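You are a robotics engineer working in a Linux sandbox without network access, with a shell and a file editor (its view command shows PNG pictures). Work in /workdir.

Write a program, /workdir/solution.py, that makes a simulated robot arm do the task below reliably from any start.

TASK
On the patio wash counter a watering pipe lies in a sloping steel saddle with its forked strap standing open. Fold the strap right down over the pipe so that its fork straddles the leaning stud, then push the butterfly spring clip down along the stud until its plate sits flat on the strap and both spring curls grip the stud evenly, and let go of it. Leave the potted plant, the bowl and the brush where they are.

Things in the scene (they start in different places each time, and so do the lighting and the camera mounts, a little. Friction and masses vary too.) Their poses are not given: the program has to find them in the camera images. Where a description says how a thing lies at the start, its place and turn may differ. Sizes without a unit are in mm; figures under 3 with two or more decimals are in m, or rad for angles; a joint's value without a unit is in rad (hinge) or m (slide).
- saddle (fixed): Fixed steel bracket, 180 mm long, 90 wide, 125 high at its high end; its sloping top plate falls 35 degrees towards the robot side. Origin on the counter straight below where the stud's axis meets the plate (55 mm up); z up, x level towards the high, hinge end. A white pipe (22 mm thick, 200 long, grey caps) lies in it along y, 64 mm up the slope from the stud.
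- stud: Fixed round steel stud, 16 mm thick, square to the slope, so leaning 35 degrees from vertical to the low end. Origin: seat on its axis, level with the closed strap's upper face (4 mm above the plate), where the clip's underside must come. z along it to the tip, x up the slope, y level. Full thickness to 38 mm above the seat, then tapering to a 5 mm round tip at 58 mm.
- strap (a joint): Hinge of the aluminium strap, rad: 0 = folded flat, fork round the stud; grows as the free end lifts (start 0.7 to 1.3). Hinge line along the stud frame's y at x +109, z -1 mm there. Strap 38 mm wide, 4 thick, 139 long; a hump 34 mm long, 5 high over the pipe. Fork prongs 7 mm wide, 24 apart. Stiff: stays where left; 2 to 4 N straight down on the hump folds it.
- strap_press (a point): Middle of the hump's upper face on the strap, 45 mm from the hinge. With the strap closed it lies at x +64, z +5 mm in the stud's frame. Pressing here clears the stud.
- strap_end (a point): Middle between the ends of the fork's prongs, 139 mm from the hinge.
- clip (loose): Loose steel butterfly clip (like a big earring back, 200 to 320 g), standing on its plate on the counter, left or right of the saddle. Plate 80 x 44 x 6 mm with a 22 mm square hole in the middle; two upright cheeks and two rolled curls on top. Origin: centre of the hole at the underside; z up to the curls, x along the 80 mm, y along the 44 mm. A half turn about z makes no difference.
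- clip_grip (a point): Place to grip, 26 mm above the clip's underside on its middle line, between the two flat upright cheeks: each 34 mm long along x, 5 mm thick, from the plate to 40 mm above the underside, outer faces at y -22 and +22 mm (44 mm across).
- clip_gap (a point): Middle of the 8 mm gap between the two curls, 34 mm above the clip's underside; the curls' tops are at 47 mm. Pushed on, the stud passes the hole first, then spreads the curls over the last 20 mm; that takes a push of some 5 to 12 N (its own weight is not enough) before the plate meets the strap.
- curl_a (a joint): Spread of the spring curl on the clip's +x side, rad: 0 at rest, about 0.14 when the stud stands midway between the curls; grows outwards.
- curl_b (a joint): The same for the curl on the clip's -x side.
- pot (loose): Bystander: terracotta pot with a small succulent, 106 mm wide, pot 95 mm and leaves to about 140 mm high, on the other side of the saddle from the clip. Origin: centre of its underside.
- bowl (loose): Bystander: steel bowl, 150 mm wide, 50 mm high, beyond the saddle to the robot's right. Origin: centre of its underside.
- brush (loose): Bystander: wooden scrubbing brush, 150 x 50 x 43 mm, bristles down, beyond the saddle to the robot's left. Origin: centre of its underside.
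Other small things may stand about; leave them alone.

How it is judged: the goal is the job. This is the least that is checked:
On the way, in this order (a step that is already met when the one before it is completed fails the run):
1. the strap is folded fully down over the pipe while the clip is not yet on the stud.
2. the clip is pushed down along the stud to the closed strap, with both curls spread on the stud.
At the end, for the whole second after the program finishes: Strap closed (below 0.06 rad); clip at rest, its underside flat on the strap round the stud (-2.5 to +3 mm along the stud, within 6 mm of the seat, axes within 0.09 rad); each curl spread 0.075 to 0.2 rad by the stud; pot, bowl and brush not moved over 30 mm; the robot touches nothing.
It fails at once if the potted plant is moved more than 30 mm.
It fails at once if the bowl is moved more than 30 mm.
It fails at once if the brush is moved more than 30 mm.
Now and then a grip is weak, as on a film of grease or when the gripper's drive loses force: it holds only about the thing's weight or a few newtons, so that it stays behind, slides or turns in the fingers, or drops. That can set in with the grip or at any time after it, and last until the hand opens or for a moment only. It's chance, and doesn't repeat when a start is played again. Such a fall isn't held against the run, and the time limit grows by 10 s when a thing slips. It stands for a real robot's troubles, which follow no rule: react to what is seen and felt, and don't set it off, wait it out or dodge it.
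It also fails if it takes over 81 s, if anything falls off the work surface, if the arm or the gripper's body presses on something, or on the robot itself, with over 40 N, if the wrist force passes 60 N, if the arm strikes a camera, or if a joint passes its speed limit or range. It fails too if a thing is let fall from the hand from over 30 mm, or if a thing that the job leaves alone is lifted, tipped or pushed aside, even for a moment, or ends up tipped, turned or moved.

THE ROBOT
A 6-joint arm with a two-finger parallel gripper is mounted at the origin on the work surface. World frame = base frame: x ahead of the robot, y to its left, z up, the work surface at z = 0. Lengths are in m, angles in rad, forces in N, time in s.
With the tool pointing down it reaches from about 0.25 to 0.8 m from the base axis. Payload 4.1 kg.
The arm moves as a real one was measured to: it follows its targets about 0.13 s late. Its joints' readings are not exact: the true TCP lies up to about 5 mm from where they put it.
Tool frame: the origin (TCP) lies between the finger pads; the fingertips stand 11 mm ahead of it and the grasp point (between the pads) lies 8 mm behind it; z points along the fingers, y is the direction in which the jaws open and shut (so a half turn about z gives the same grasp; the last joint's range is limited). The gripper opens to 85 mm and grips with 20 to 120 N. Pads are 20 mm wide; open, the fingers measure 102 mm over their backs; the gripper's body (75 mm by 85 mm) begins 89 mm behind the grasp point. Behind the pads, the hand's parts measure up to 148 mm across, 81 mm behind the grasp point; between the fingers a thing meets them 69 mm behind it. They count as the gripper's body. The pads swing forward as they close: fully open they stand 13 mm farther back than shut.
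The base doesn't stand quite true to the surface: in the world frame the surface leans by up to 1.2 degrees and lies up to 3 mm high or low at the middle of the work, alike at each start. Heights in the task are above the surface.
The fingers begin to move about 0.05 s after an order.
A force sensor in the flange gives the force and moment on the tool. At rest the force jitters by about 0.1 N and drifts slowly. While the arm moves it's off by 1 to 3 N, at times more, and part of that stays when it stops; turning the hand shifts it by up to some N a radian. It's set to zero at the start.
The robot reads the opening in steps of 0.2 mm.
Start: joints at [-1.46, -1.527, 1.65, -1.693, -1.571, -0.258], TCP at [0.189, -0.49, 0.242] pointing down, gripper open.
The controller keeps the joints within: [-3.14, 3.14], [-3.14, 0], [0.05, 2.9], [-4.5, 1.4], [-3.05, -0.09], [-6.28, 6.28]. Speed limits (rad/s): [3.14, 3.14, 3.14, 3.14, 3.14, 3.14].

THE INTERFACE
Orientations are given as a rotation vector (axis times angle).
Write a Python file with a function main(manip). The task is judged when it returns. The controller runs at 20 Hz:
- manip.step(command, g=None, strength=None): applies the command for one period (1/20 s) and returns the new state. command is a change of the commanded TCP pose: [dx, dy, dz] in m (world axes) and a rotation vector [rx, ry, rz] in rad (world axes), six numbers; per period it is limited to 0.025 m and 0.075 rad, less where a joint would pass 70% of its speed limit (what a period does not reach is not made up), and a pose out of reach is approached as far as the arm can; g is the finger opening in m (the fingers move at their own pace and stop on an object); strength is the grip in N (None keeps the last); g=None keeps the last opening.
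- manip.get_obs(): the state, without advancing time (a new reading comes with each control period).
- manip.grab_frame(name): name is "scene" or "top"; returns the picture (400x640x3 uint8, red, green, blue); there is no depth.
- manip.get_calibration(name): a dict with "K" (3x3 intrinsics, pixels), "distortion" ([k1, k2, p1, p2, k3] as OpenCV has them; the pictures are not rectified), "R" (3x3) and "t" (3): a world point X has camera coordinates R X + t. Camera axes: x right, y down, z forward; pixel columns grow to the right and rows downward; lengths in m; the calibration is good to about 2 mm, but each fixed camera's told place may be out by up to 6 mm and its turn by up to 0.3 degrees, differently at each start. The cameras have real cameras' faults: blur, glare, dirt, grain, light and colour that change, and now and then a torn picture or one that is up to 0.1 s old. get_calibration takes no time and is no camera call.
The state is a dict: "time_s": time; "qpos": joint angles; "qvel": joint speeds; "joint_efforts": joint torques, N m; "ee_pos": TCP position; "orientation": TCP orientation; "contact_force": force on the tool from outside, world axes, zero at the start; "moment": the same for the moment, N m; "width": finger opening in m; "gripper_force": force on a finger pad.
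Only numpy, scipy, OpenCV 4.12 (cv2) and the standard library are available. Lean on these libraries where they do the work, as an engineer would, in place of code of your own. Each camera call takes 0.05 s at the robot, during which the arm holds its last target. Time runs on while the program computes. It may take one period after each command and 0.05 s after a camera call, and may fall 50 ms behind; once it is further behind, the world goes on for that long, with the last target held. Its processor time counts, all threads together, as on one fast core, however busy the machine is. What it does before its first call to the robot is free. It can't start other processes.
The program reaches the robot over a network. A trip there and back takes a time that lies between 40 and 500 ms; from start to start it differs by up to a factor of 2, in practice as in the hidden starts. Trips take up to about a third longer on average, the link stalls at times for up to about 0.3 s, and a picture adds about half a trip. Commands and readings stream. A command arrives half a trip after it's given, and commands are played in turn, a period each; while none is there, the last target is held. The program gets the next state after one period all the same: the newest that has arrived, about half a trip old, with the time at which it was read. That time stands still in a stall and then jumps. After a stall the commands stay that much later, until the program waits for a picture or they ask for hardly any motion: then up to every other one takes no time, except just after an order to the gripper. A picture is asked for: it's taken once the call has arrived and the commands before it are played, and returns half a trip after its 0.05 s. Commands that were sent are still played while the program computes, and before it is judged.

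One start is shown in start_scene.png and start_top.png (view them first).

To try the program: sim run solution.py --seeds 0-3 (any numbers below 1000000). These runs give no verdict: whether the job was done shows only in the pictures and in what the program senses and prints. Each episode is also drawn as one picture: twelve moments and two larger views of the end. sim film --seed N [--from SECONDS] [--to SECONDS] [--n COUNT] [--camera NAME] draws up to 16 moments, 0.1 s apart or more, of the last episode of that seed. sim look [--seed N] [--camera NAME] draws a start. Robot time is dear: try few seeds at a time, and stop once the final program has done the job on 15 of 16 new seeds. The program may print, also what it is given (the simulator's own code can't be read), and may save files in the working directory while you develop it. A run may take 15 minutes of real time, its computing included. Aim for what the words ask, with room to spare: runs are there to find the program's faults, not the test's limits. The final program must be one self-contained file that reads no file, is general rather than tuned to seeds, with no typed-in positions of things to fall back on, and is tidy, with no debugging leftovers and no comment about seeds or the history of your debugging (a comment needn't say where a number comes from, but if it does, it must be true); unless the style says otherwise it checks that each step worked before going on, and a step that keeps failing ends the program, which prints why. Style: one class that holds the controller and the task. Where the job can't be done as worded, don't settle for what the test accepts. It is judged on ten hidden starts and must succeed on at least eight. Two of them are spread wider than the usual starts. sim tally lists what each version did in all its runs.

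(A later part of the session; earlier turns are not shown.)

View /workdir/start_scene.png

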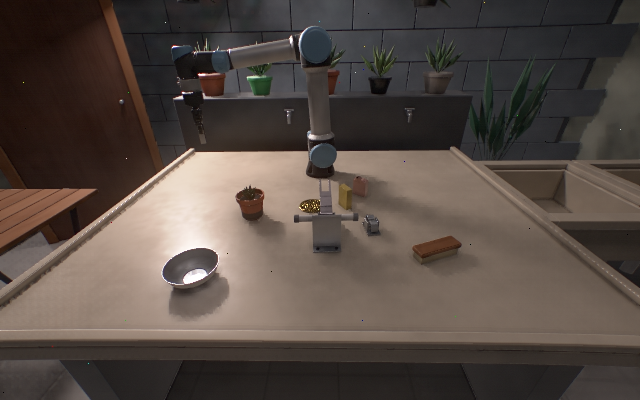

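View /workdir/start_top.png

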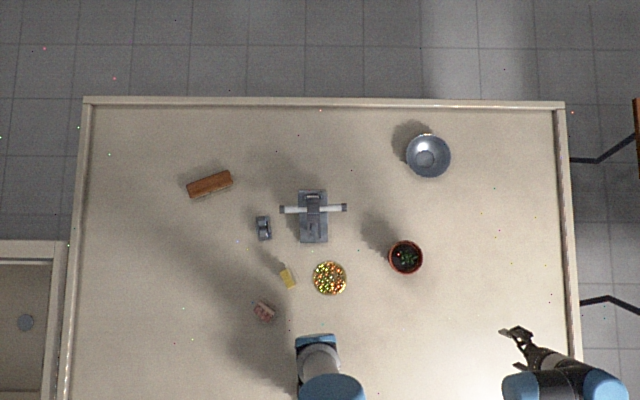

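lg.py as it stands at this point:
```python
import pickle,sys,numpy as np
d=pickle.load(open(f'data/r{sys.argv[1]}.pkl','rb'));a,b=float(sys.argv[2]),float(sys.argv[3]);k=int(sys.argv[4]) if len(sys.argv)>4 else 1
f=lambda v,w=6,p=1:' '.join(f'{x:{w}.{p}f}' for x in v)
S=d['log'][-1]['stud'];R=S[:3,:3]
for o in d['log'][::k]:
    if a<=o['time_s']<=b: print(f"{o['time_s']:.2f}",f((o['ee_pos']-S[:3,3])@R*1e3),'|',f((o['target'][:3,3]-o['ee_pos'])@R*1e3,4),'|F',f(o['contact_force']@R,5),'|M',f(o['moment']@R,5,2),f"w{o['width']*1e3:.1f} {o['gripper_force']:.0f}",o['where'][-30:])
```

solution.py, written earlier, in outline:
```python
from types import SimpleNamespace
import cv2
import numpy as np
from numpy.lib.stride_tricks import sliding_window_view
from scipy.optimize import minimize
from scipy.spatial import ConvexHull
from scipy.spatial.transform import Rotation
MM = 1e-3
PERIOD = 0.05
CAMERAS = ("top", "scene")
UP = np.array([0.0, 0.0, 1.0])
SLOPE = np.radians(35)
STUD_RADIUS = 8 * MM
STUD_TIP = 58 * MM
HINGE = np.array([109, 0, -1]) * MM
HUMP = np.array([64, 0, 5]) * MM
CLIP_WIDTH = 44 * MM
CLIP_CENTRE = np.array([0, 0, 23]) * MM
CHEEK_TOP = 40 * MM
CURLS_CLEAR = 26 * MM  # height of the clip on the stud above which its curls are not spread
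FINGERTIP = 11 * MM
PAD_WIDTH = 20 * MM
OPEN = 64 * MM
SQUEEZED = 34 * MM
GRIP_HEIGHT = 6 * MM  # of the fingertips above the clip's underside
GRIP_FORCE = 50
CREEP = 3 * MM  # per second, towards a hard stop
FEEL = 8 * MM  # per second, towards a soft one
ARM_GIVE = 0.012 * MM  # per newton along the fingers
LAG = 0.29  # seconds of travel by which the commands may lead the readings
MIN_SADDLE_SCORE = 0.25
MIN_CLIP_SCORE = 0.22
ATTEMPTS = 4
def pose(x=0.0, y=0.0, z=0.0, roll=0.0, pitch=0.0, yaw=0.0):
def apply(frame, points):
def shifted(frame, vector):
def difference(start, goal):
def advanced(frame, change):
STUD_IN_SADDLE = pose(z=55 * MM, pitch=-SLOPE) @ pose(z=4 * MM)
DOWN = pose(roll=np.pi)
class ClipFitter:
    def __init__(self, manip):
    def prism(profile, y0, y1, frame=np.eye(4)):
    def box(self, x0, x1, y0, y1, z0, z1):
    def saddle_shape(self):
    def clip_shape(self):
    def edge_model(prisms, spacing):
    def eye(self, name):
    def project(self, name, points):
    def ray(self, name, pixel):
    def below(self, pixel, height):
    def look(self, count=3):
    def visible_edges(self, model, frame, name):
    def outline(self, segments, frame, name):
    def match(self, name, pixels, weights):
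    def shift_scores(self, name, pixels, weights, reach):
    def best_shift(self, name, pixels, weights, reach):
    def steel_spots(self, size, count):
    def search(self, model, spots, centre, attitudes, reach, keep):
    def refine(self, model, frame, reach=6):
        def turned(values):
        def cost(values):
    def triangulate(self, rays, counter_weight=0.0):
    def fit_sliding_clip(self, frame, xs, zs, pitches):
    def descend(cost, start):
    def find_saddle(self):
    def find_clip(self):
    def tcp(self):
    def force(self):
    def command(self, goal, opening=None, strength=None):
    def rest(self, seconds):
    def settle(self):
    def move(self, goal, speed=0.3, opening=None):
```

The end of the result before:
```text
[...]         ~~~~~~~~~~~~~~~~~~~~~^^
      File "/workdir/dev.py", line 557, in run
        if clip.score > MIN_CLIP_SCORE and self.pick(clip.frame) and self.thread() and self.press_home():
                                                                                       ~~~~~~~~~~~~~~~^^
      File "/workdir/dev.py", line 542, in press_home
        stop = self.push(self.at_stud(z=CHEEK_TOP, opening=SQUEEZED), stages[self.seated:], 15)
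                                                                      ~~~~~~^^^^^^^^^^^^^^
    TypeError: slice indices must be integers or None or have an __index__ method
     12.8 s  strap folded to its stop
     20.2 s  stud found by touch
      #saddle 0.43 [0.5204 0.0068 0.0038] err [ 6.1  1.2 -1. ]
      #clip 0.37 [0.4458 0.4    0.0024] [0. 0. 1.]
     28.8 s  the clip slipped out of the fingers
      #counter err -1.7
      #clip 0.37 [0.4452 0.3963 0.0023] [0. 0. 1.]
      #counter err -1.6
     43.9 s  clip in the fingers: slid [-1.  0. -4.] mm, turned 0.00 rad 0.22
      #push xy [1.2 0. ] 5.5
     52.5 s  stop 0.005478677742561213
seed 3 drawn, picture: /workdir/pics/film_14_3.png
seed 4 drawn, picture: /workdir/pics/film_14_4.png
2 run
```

```bash
cd /workdir; python3 lg.py 4 26.8 29.2 2; echo; python3 lg.py 4 38.8 43.5 4; echo; python3 lg.py 4 48 54 2; echo; python3 lg.py 3 33 40 4
cat > t5.py <<'E'
from solution import *
import pickle,time,sys
class M:
    def __init__(s,d):s.d=d;s.i=0;s.k=0
    def get_calibration(s,n):return s.d['cal'][n]
    def get_obs(s):return s.d['log'][0]
    def grab_frame(s,n):
        s.i+=1;F=[f[2] for f in s.d['frames'] if f[0]==s.k and f[1]==n];return F[s.i%len(F)]
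def load(seed):
    d=pickle.load(open(f'data/r{seed}.pkl','rb'));m=M(d);r=ClipFitter(m);r.survey();r.stud=d['log'][-1]['stud'];r.align_cameras();return d,m,r
def draw(r,m,T,centre):
    out=[]
    for n in CAMERAS:
        u,v=r.project(n,centre)[0].astype(int);R=26;k=7
        c=cv2.resize(m.grab_frame(n)[v-R:v+R,u-R:u+R,::-1],None,fx=k,fy=k,interpolation=cv2.INTER_CUBIC)
        for p in (r.outline(r.visible_edges(r.clip_model,T,n),T,n)[0]-[u-R,v-R]+.5)*k-.5: cv2.circle(c,tuple(np.rint(p).astype(int)),1,(0,0,255),-1)
        out.append(c)
    return np.hstack(out)
if __name__=='__main__':
  T=[]
  for s in sys.argv[1:]:
    d,m,r=load(s)
    for k in sorted({f[0] for f in d['frames']})[1:]:
        if abs(d['log'][k-1]['width']-.043)>.004: continue
        m.k=k;r.look(1);above=r.stud@pose(z=.09)
        a=r.fit_sliding_clip(above,np.arange(-4,5)*MM,np.arange(-4,5)*MM,[0])
        b=r.fit_sliding_clip(above,np.arange(-20,21)*MM,np.arange(-32,4)*MM,np.arange(-10,11)*.08)
        print(s,[(round(float(x.score),2),x.slide/MM,x.pitch) for x in(a,b)])
        T.append(draw(r,m,above,apply(above,CLIP_CENTRE)))
  T+=[T[0]*0]*(len(T)%2)
  cv2.imwrite('pics/a.jpg',np.vstack([np.hstack(T[i:i+2]) for i in range(0,len(T),2)]))
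E
python3 t5.py 0 1 3 4
```

View /workdir/pics/a.jpg

```text
26.86 -195.0  345.8   68.8 | -0.6  0.0 -0.9 |F   2.1  -0.1  -1.0 |M  0.02 -0.05 -0.01 w64.0 0 w/pick/touch
26.96 -195.2  345.8   68.5 | -0.6  0.0 -0.8 |F   1.9   0.1  -1.0 |M  0.01 -0.05  0.01 w64.0 0 w/pick/touch
27.07 -195.5  345.8   68.1 | -0.6  0.0 -0.8 |F   1.9   0.1  -0.8 |M  0.02 -0.05 -0.00 w64.0 0 w/pick/touch
27.16 -195.5  345.8   68.0 |  1.2 -0.0  1.7 |F   4.6  -1.9   6.7 |M -0.77  0.62  0.46 w64.0 4 w/pick/touch
27.26 -195.6  345.9   67.9 |  2.8 -0.1  4.0 |F   6.6  -4.0  13.3 |M -1.56  1.24  0.90 w64.0 7 w/pick/move
27.37 -195.2  345.8   68.6 |  5.0  0.0  7.0 |F   1.9   0.4  -1.2 |M  0.03 -0.06 -0.00 w64.0 0 w/pick/move
27.46 -193.9  345.8   70.5 |  4.1  0.0  5.8 |F   1.7  -0.1  -1.5 |M  0.02 -0.06 -0.01 w64.0 0 w/pick/rest
27.56 -191.7  345.8   73.6 |  1.9 -0.0  2.7 |F   1.9  -0.2  -1.1 |M  0.02 -0.07  0.01 w64.0 0 w/pick/jaws
27.65 -190.2  345.9   75.5 |  0.5 -0.1  0.8 |F   1.7  -0.3  -1.1 |M  0.03 -0.07  0.00 w64.0 0 w/pick/jaws/rest
27.77 -189.8  345.8   76.1 |  0.1 -0.0  0.1 |F   1.7  -0.3  -1.6 |M  0.03 -0.09  0.01 w54.4 0 w/pick/jaws/rest
27.86 -189.4  346.0   76.4 | -0.4 -0.2 -0.2 |F   4.8   1.1   0.2 |M  0.20 -0.30 -0.12 w41.9 55 w/pick/jaws/rest
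27.97 -189.3  346.1   76.5 | -0.5 -0.3 -0.2 |F   4.8   0.4   2.7 |M  0.05 -0.09 -0.01 w41.9 55 w/pick/jaws/rest
28.06 -189.3  346.1   76.5 |  2.2 -0.3  3.5 |F   4.6   0.3   2.3 |M  0.06 -0.14  0.00 w41.9 55 w/pick/carry/move
28.14 -189.5  345.9   76.4 |  9.9 -0.1 14.3 |F   2.9   0.6  -0.6 |M  0.13 -0.19 -0.04 w43.3 17 w/pick/carry/move
28.25 -188.9  345.6   77.8 | 20.6  0.2 29.1 |F   0.6  -0.1  -3.5 |M  0.06 -0.08 -0.01 w43.3 16 w/pick/carry/move
28.37 -183.2  345.6   86.0 | 28.6  0.2 40.5 |F   0.9  -0.4  -3.2 |M  0.07 -0.06 -0.01 w43.3 12 w/pick/carry/move
28.45 -175.6  345.7   96.6 | 35.2  0.1 50.0 |F   1.0   1.0  -2.9 |M  0.07 -0.05 -0.02 w43.3 9 w/pick/carry/move
28.54 -164.7  345.8  112.0 | 36.9 -0.0 52.8 |F   1.2   0.4  -2.1 |M  0.02 -0.09 -0.01 w34.7 0 w/pick/carry/move
28.67 -147.5  346.0  136.3 | 29.3 -0.2 42.3 |F   2.2  -1.0  -0.9 |M  0.03 -0.09 -0.00 w33.9 0 w/pick/carry/move
28.76 -135.2  346.1  153.7 | 22.2 -0.3 32.2 |F   2.1   0.3  -1.6 |M  0.03 -0.06  0.01 w33.9 0 w/pick/carry/move
28.87 -123.2  346.1  170.9 | 11.5 -0.3 16.9 |F   2.5   0.4  -0.8 |M  0.02 -0.07  0.00 w33.9 0 step_aside/move
28.96 -116.4  346.1  180.7 |  9.9 -0.3 14.5 |F   2.0   0.2  -0.1 |M  0.02 -0.05  0.01 w33.9 0 step_aside/move
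29.06 -112.9  345.9  185.9 | 14.7 -0.1 21.1 |F   2.0  -0.1  -1.8 |M  0.02 -0.08 -0.00 w42.5 0 step_aside/move
29.16 -109.4  345.7  191.2 | 19.5  0.1 27.7 |F   1.4   0.2  -2.0 |M  0.03 -0.05  0.01 w57.3 0 step_aside/move

38.83 -192.9  342.1   70.6 | -0.7  0.0 -1.1 |F   1.9  -0.3  -1.3 |M  0.02 -0.06  0.00 w64.0 0 w/pick/touch
39.08 -193.4  342.1   69.9 | -0.6  0.0 -0.9 |F   2.2  -0.1  -1.3 |M  0.03 -0.06  0.01 w64.0 0 w/pick/touch
39.28 -193.9  342.1   69.3 | -0.6  0.0 -0.9 |F   1.9   0.0  -1.3 |M  0.02 -0.07  0.01 w64.0 0 w/pick/touch
39.49 -194.3  342.1   68.7 | -0.6  0.0 -0.9 |F   2.0  -0.0  -1.2 |M  0.04 -0.06  0.00 w64.0 0 w/pick/touch
39.69 -194.8  342.1   68.0 | -0.6  0.0 -0.9 |F   2.2  -0.2  -1.2 |M  0.02 -0.08  0.01 w64.0 0 w/pick/touch
39.88 -195.0  342.1   67.6 |  1.1 -0.0  1.7 |F   5.2  -2.7   8.7 |M -1.04  0.83  0.61 w64.0 5 w/pick/touch
40.09 -194.8  342.1   68.0 |  5.1 -0.0  7.3 |F   1.8  -0.2  -1.6 |M  0.01 -0.06  0.01 w64.0 0 w/pick/move
40.19 -193.5  342.0   69.9 |  4.2  0.0  6.0 |F   1.5  -0.1  -1.7 |M  0.02 -0.06  0.02 w64.0 0 w/pick/jaws
40.48 -189.4  342.1   75.7 |  0.1 -0.0  0.2 |F   1.8  -0.4  -1.5 |M  0.02 -0.06  0.01 w58.1 0 w/pick/jaws/rest
40.68 -188.8  342.4   76.1 | -0.5 -0.3 -0.2 |F   4.8   0.3   2.1 |M  0.07 -0.10 -0.02 w41.9 55 w/pick/jaws/rest
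40.88 -188.8  342.4   76.1 |  5.3 -0.3  8.0 |F   4.8   0.5   2.3 |M  0.09 -0.11 -0.01 w41.9 55 w/pick/carry/move
41.08 -186.8  341.8   79.9 | 25.7  0.3 36.2 |F  -0.4  -0.3  -3.8 |M  0.02 -0.06  0.01 w43.1 20 w/pick/carry/move
41.28 -169.6  341.9  104.2 | 36.3  0.2 51.6 |F   0.5  -0.2  -4.6 |M  0.03 -0.08  0.01 w41.3 60 w/pick/carry/move
41.48 -142.6  342.2  142.2 | 28.2 -0.2 40.5 |F   0.8  -0.4  -3.7 |M  0.03 -0.09  0.00 w41.3 60 w/pick/carry/move
41.67 -120.7  342.3  173.5 |  9.6 -2.4 12.4 |F   0.3  -0.2  -2.1 |M  0.02 -0.07  0.01 w41.3 60 thread/carry/move
41.88 -112.1  341.1  185.3 |  6.7 -18.7 -3.5 |F   0.5   0.3  -3.0 |M  0.09 -0.05 -0.03 w41.3 60 thread/carry/move
42.09 -107.5  328.2  182.9 | 12.8 -38.6 -9.0 |F   0.2   0.2  -3.9 |M  0.11  0.03 -0.05 w41.3 60 thread/carry/move
42.28  -98.6  301.2  176.5 | 18.7 -56.9 -13.3 |F   0.7  -0.3  -2.8 |M  0.08  0.14 -0.03 w41.3 60 thread/carry/move
42.48  -84.9  260.1  166.6 | 22.2 -68.4 -16.0 |F  -0.2   0.8  -2.9 |M  0.05  0.31 -0.01 w41.3 60 thread/carry/move
42.69  -67.6  207.6  154.0 | 22.8 -70.7 -16.4 |F   1.3   0.5  -2.7 |M  0.04  0.55 -0.01 w41.3 60 thread/carry/move
42.88  -50.5  155.5  141.5 | 22.5 -69.9 -16.2 |F   0.5  -0.1  -3.2 |M -0.02  0.75  0.02 w41.3 60 thread/carry/move
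43.08  -34.1  104.9  129.4 | 20.0 -61.8 -14.2 |F  -0.3   0.6  -2.7 |M -0.06  0.95  0.01 w41.3 60 thread/carry/move
43.27  -19.2   58.7  118.4 | 14.7 -45.0 -10.2 |F  -0.2  -1.6  -3.4 |M -0.08  1.13  0.01 w41.3 60 thread/carry/move
43.48   -8.2   24.1  110.3 |  8.0 -23.6 -5.2 |F  -0.4  -0.5  -3.0 |M -0.11  1.24 -0.00 w41.3 60 thread/carry/move

48.06   -0.4   -0.0   63.0 |  0.4  0.0 -3.6 |F  -0.2   0.0  -2.2 |M -0.01  1.39 -0.01 w41.3 60 thread/w/push
48.15   -0.4   -0.0   61.7 |  0.4  0.0 -3.7 |F  -1.0  -0.2  -2.6 |M -0.01  1.39 -0.00 w41.3 60 thread/w/push
48.26   -0.4   -0.0   60.1 |  0.4  0.0 -3.6 |F  -0.5  -0.4  -2.7 |M -0.01  1.38 -0.02 w41.3 60 thread/w/push
48.35   -0.4   -0.0   58.7 |  0.4  0.0 -3.7 |F  -0.7  -0.2  -2.8 |M -0.01  1.37 -0.01 w41.3 60 thread/w/push
48.46   -0.4   -0.0   57.1 |  0.4  0.0 -3.6 |F  -0.1  -0.1  -2.8 |M  0.00  1.37 -0.02 w41.3 60 thread/w/push
48.55   -0.4   -0.0   55.7 |  0.4  0.0 -3.7 |F  -0.3  -0.2  -2.7 |M -0.01  1.37 -0.01 w41.3 60 thread/w/push
48.64   -0.4   -0.0   54.3 |  0.4  0.0 -3.9 |F  -0.6  -0.1  -2.4 |M -0.01  1.36 -0.01 w41.3 60 thread/w/push
48.76   -0.4   -0.0   52.6 |  0.4  0.0 -3.6 |F  -0.4  -0.2  -2.7 |M  0.00  1.39 -0.00 w41.3 60 thread/w/push
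48.86   -0.4   -0.0   51.1 |  0.4  0.0 -3.6 |F  -0.1  -0.2  -2.7 |M -0.00  1.38 -0.01 w41.3 60 thread/w/push
48.93   -0.4   -0.0   49.9 |  0.4  0.0 -4.0 |F  -0.4   0.1  -2.7 |M -0.02  1.39 -0.01 w41.3 60 thread/w/push
49.04   -0.4   -0.0   48.3 |  0.4  0.0 -3.9 |F  -0.3  -0.1  -2.4 |M -0.01  1.38 -0.02 w41.3 60 thread/w/push
49.15   -0.4   -0.0   46.7 |  0.4  0.0 -3.7 |F  -0.6  -0.0  -2.3 |M  0.00  1.37 -0.02 w41.3 60 thread/w/push
49.23   -0.4   -0.0   45.4 |  0.4  0.0 -4.0 |F  -0.3  -0.3  -2.6 |M  0.00  1.37 -0.01 w41.3 60 thread/w/push
49.35   -0.3   -0.0   43.7 |  0.3  0.0 -3.8 |F   0.4  -0.3  -2.2 |M -0.01  1.20 -0.01 w41.3 60 thread/w/push
49.45   -0.0   -0.0   42.3 |  0.0  0.0 -3.9 |F   2.7  -0.3   0.4 |M -0.00  0.60 -0.01 w41.3 60 thread/w/push
49.56    0.5    0.0   40.9 | -0.5 -0.0 -2.5 |F   4.9   0.1   0.9 |M  0.03 -0.03 -0.01 w41.3 60 thread/w/push
49.66    0.7   -0.0   39.5 | -0.4  0.0 -1.2 |F   4.9  -0.0   0.3 |M  0.04 -0.17 -0.00 w41.3 60 thread/w/push
49.74    0.7   -0.0   38.9 | -0.3  0.0 -0.6 |F   5.0   0.0  -0.1 |M  0.05 -0.10 -0.03 w41.3 60 thread/w/push
49.85    0.7   -0.0   38.6 | -0.2  0.0 -0.6 |F   3.7  -0.2   1.0 |M  0.01  0.19 -0.01 w41.3 60 thread/w/push
49.94    0.7   -0.0   38.5 | -0.1  0.0 -1.1 |F   3.1  -0.3   1.5 |M -0.03  0.40  0.00 w41.3 60 thread/w/push
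50.05    0.7    0.0   38.3 | -0.1 -0.0 -1.6 |F   2.1  -0.3   1.8 |M -0.02  0.70 -0.00 w41.3 61 thread/w/push
50.15    0.7    0.0   37.8 | -0.0 -0.0 -2.0 |F   1.0  -0.5   2.3 |M -0.01  1.00 -0.01 w41.3 61 thread/w/push
50.23    0.7    0.0   37.3 |  0.0 -0.0 -2.2 |F   0.6  -0.4   2.0 |M -0.01  1.06 -0.02 w41.3 61 thread/w/push
50.35    0.7    0.0   36.3 |  0.0 -0.0 -1.8 |F   0.3  -0.2   1.3 |M  0.01  1.07 -0.01 w41.3 61 thread/w/push
50.45    0.7    0.0   35.5 |  0.0 -0.0 -1.8 |F   0.5  -0.1   0.5 |M  0.02  1.06 -0.01 w41.3 61 thread/w/push
50.55    0.7    0.0   34.9 |  0.0 -0.0 -2.0 |F   0.5  -0.3   0.1 |M -0.02  1.06 -0.02 w41.3 61 thread/w/push
50.65    0.7    0.0   34.2 |  0.0 -0.0 -2.1 |F   0.5  -0.1  -0.5 |M  0.01  1.05 -0.02 w41.3 61 thread/w/push
50.75    0.7   -0.0   33.4 |  0.0  0.0 -2.1 |F   0.8  -0.5   1.3 |M -0.03  1.04 -0.02 w41.3 61 thread/w/push
50.85    0.9    0.0   32.8 | -0.2 -0.0 -2.2 |F   0.6  -0.6   5.1 |M -0.09  1.11 -0.01 w41.3 61 thread/w/push
50.95    1.0    0.1   32.0 | -0.2 -0.1 -1.9 |F   0.2  -0.2   5.4 |M -0.02  1.18 -0.02 w41.3 61 thread/w/push
51.04    1.0    0.1   31.3 | -0.2 -0.1 -2.0 |F   0.5  -0.3   5.5 |M  0.03  1.19 -0.01 w41.3 61 thread/w/push
51.15    0.9    0.1   30.5 | -0.2 -0.1 -2.0 |F   0.7   0.0   4.8 |M  0.05  1.11 -0.02 w41.3 61 thread/w/push
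51.25    0.9    0.1   29.9 | -0.2 -0.1 -2.2 |F   0.6   0.2   4.4 |M  0.01  1.14 -0.01 w41.3 61 thread/w/push
51.36    0.9    0.1   29.0 | -0.1 -0.1 -2.1 |F   0.6  -0.0   4.1 |M  0.01  1.12 -0.01 w41.3 61 thread/w/push
51.45    0.9    0.1   28.3 | -0.1 -0.1 -2.2 |F   0.4   0.0   3.4 |M -0.01  1.13 -0.02 w41.3 61 thread/w/push
51.55    0.9    0.0   27.5 | -0.1 -0.0 -2.2 |F   0.7  -0.2   3.3 |M -0.01  1.11 -0.01 w41.3 61 thread/w/push
51.66    0.8    0.0   26.6 | -0.1 -0.0 -2.1 |F   0.6  -0.1   2.4 |M -0.00  1.09 -0.01 w41.3 61 thread/w/push
51.74    0.8    0.0   25.9 | -0.0 -0.0 -2.2 |F   0.5  -0.2   1.4 |M -0.00  1.08 -0.01 w41.3 61 thread/w/push
51.85    0.8    0.0   25.0 |  0.0 -0.0 -2.1 |F   1.0  -0.2   1.2 |M  0.00  1.07 -0.00 w41.3 61 thread/w/push
51.94    0.8    0.0   24.3 |  0.0 -0.0 -2.2 |F   0.9  -0.1   0.8 |M  0.01  1.06  0.01 w41.3 61 thread/w/push
52.04    0.7    0.0   23.4 |  0.1 -0.0 -2.1 |F   0.6  -0.0   0.1 |M -0.00  1.06 -0.02 w41.3 61 thread/w/push
52.14    0.7    0.0   22.6 |  0.1 -0.0 -2.1 |F   0.7  -0.1   0.2 |M -0.00  1.08 -0.01 w41.3 61 thread/w/push
52.25    0.8    0.0   21.8 |  0.1 -0.0 -2.1 |F   0.7  -0.3   0.1 |M -0.00  1.08 -0.01 w41.3 61 thread/w/push
52.34    0.8    0.0   21.0 |  0.1 -0.0 -1.4 |F   0.7  -0.4   0.2 |M -0.01  1.08 -0.02 w41.3 61 thread/w/push
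52.45    1.0    0.0   20.4 | -0.2 -0.0 -0.8 |F  -2.8  -1.0  19.2 |M -0.57  2.13 -0.05 w41.3 62 thread/w/push
52.55    1.2    0.0   20.2 | -0.4 -0.0  0.5 |F  -4.1  -1.7  25.1 |M -0.82  2.52 -0.04 w41.3 63 thread/jaws
52.65    1.3    0.0   20.3 | -0.4 -0.0  0.5 |F  -2.8  -1.5  21.1 |M -0.76  2.18 -0.03 w41.3 63 thread/jaws/rest
52.75    1.0    0.1   20.6 | -0.1 -0.1  0.2 |F   1.1  -0.6  -0.4 |M -0.02  0.94  0.00 w49.7 0 thread/jaws/rest
52.85    0.9    0.0   20.7 | -0.1 -0.0  0.0 |F   1.3  -0.4  -0.3 |M -0.01  0.92 -0.01 w63.4 0 thread/jaws/rest
52.96    0.9   -0.0   20.8 |  0.0  0.0  0.0 |F   1.2  -0.3  -0.3 |M  0.01  0.92 -0.02 w64.0 0 thread/jaws/rest
53.05    0.9   -0.0   20.8 | -0.0  0.0  1.0 |F   1.2  -0.4  -0.4 |M -0.00  0.92 -0.01 w64.0 0 press_home/move
53.15    0.8   -0.0   20.8 | -0.1  0.0  9.0 |F   1.2  -0.3  -0.4 |M -0.01  0.92 -0.01 w64.0 0 press_home/move
53.25    0.8   -0.0   21.3 | -0.2  0.0 22.2 |F   1.0  -0.1  -0.9 |M  0.00  0.94 -0.01 w64.0 0 press_home/move
53.36    0.6   -0.1   26.5 | -0.2  0.1 32.9 |F   1.3  -1.0  -1.5 |M  0.00  0.92 -0.01 w64.0 0 press_home/move
53.45    0.5   -0.1   36.2 | -0.4  0.1 37.0 |F   1.3  -0.4  -1.4 |M  0.00  0.91 -0.00 w64.0 0 press_home/move
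53.55    0.5   -0.0   50.4 | -0.5  0.0 30.8 |F   1.3  -0.4  -0.7 |M  0.00  0.92 -0.01 w64.0 0 press_home/move
53.65    0.5    0.0   64.8 | -0.5 -0.0 17.3 |F   1.7   0.2  -0.8 |M  0.00  0.91 -0.00 w64.0 0 press_home/rest
53.75    0.4    0.1   75.7 | -0.4 -0.1  6.4 |F   0.6   0.2  -0.2 |M  0.01  0.92 -0.02 w64.0 0 press_home/rest
53.85    0.3    0.1   80.7 | -0.3 -0.1  1.5 |F   1.1  -0.2  -0.4 |M  0.01  0.93 -0.01 w64.0 0 press_home/jaws/rest
53.94    0.2    0.0   81.9 | -0.2 -0.0  0.3 |F   1.2  -0.1  -0.9 |M  0.02  0.93 -0.02 w63.4 0 press_home/jaws/rest

33.09   -0.3    0.1   56.1 |  0.3 -0.1 -3.4 |F  -2.3   0.3  -1.1 |M -0.02  1.37 -0.02 w41.9 53 thread/w/push
33.29   -0.3    0.1   53.1 |  0.3 -0.1 -3.4 |F  -2.4   0.2  -1.4 |M  0.01  1.37 -0.02 w41.9 53 thread/w/push
33.49   -0.3    0.1   50.1 |  0.3 -0.1 -3.4 |F  -2.7  -0.0  -1.2 |M -0.02  1.37 -0.02 w41.9 53 thread/w/push
33.69   -0.3    0.1   47.1 |  0.3 -0.1 -3.4 |F  -2.7   0.6  -1.6 |M -0.01  1.36 -0.01 w41.9 53 thread/w/push
33.89   -0.3    0.1   44.1 |  0.3 -0.1 -3.4 |F  -2.8   0.2  -1.4 |M -0.01  1.36  0.00 w41.9 53 thread/w/push
34.09   -0.7    0.1   41.0 |  0.7 -0.1 -1.9 |F  -6.9  -0.0   1.2 |M -0.02  2.64 -0.00 w41.9 54 thread/w/push
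34.29   -1.0    0.1   38.9 |  0.7 -0.1 -0.2 |F  -7.3   0.1   0.1 |M -0.03  2.75 -0.01 w41.9 54 thread/w/push
34.49   -1.1    0.1   38.5 |  0.6 -0.1 -0.4 |F  -7.2   0.3   1.0 |M  0.02  2.71 -0.01 w41.9 54 thread/w/push
34.69   -1.3    0.1   38.0 |  0.5 -0.1 -0.5 |F  -6.6   0.1   2.5 |M  0.01  2.62 -0.02 w41.9 54 thread/w/push
34.89   -1.4    0.0   37.4 |  0.5 -0.0 -0.5 |F  -6.4   0.4   3.1 |M -0.02  2.61 -0.01 w41.9 54 thread/w/push
35.09   -1.7    0.0   36.8 |  0.5 -0.0 -0.5 |F  -7.0   0.0   2.9 |M -0.02  2.67 -0.00 w41.9 54 thread/w/push
35.29   -1.9    0.0   36.2 |  0.5 -0.0 -0.5 |F  -7.2   0.1   2.6 |M -0.03  2.74 -0.02 w41.9 54 thread/w/push
35.49   -2.2    0.1   35.6 |  0.6 -0.1 -0.4 |F  -7.2  -0.2   2.7 |M -0.01  2.76 -0.02 w41.9 54 thread/w/push
35.69   -2.4    0.1   35.0 |  0.6 -0.1 -0.4 |F  -7.0   0.1   2.1 |M -0.03  2.77 -0.01 w41.9 54 thread/w/push
35.89   -2.7    0.1   34.4 |  0.6 -0.1 -0.4 |F  -6.7  -0.0   2.0 |M -0.01  2.67 -0.01 w41.9 54 thread/w/push
36.09   -2.7    0.0   33.8 |  0.4 -0.0 -1.0 |F  -5.3   0.3   2.7 |M  0.02  2.29 -0.01 w41.9 54 thread/w/push
36.29   -2.6   -0.0   33.0 |  0.2  0.0 -1.7 |F  -4.3   0.0   3.5 |M -0.00  1.85 -0.01 w41.9 54 thread/w/push
36.48   -2.5   -0.0   31.5 |  0.1  0.0 -1.9 |F  -3.2   0.1   3.0 |M -0.02  1.57 -0.01 w41.9 54 thread/w/push
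36.69   -2.6   -0.0   29.8 |  0.2  0.0 -1.8 |F  -3.3   0.2   1.5 |M -0.01  1.54 -0.01 w41.9 54 thread/w/push
36.89   -2.6   -0.0   28.3 |  0.2  0.0 -1.9 |F  -3.3   0.4   5.8 |M  0.13  1.63 -0.02 w41.9 54 thread/w/push
37.09   -2.4   -0.1   26.8 | -0.0  0.1 -2.0 |F  -3.0   0.0   6.9 |M -0.03  1.60 -0.01 w41.9 54 thread/w/push
37.29   -2.4   -0.1   25.2 |  0.0  0.1 -2.0 |F  -3.0  -0.0   6.3 |M -0.05  1.63 -0.01 w41.9 54 thread/w/push
37.49   -2.5   -0.1   23.6 |  0.1  0.1 -1.9 |F  -2.9   0.1   5.1 |M -0.00  1.61  0.00 w41.9 54 thread/w/push
37.68   -2.6   -0.1   22.0 |  0.1  0.1 -2.0 |F  -3.0  -0.1   3.7 |M -0.03  1.60 -0.01 w41.9 54 thread/w/push
37.88   -2.6   -0.0   20.3 |  0.2  0.0 -0.8 |F  -3.3   0.1   2.3 |M -0.03  1.57 -0.01 w41.9 54 thread/w/push
38.09   -2.7    0.0   19.5 |  0.2 -0.0 -0.6 |F  -3.1   0.1   1.8 |M -0.02  1.57 -0.02 w41.9 54 thread/w/push
38.29   -2.7    0.0   19.0 |  0.3 -0.0 -0.6 |F  -3.2  -0.1   1.9 |M -0.00  1.56 -0.02 w41.9 54 thread/w/push
38.49   -2.7    0.0   18.4 |  0.3 -0.0 -0.6 |F  -3.2  -0.1   1.3 |M -0.01  1.54 -0.01 w41.9 54 thread/w/push
38.69   -2.7    0.0   17.8 |  0.3 -0.0 -0.6 |F  -3.0   0.0   1.8 |M  0.00  1.58 -0.02 w41.9 54 thread/w/push
38.89   -2.7    0.0   17.2 |  0.3 -0.0 -0.6 |F  -3.2  -0.2   1.7 |M  0.02  1.56 -0.02 w41.9 54 thread/w/push
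39.09   -2.7    0.0   16.6 |  0.3 -0.0 -0.6 |F  -3.0   0.0   1.7 |M  0.01  1.55 -0.02 w41.9 54 thread/w/push
39.28   -2.6   -0.0   16.1 |  0.1  0.0 -0.8 |F  -4.6   1.2   8.4 |M  0.14  1.83 -0.03 w41.9 54 thread/w/push
39.49   -2.3   -0.2   15.7 | -0.2  0.2  0.4 |F  -6.5   2.4  19.8 |M  0.31  2.35 -0.02 w41.9 55 thread/w/push
39.69   -2.4   -0.1   15.9 | -0.1  0.2  0.3 |F  -1.0   0.3   1.0 |M  0.02  0.95 -0.02 w46.6 0 thread/jaws/rest
39.89   -2.5    0.0   16.2 | -0.0  0.0  0.0 |F  -1.1   0.0   0.7 |M  0.01  0.97 -0.03 w64.0 0 thread/jaws/rest
0 [(0.17, array([-1.,  0.,  0.]), 0), (0.17, array([-1.,  0.,  0.]), np.float64(0.0))]
1 [(0.25, array([ 1.,  0., -2.]), 0), (0.25, array([ 1.,  0., -2.]), np.float64(0.0))]
3 [(0.2, array([ 4.,  0., -1.]), 0), (0.22, array([ 2.,  0., -4.]), np.float64(0.08))]
4 [(0.22, array([-1.,  0., -4.]), 0), (0.22, array([-1.,  0., -4.]), np.float64(0.0))]
```

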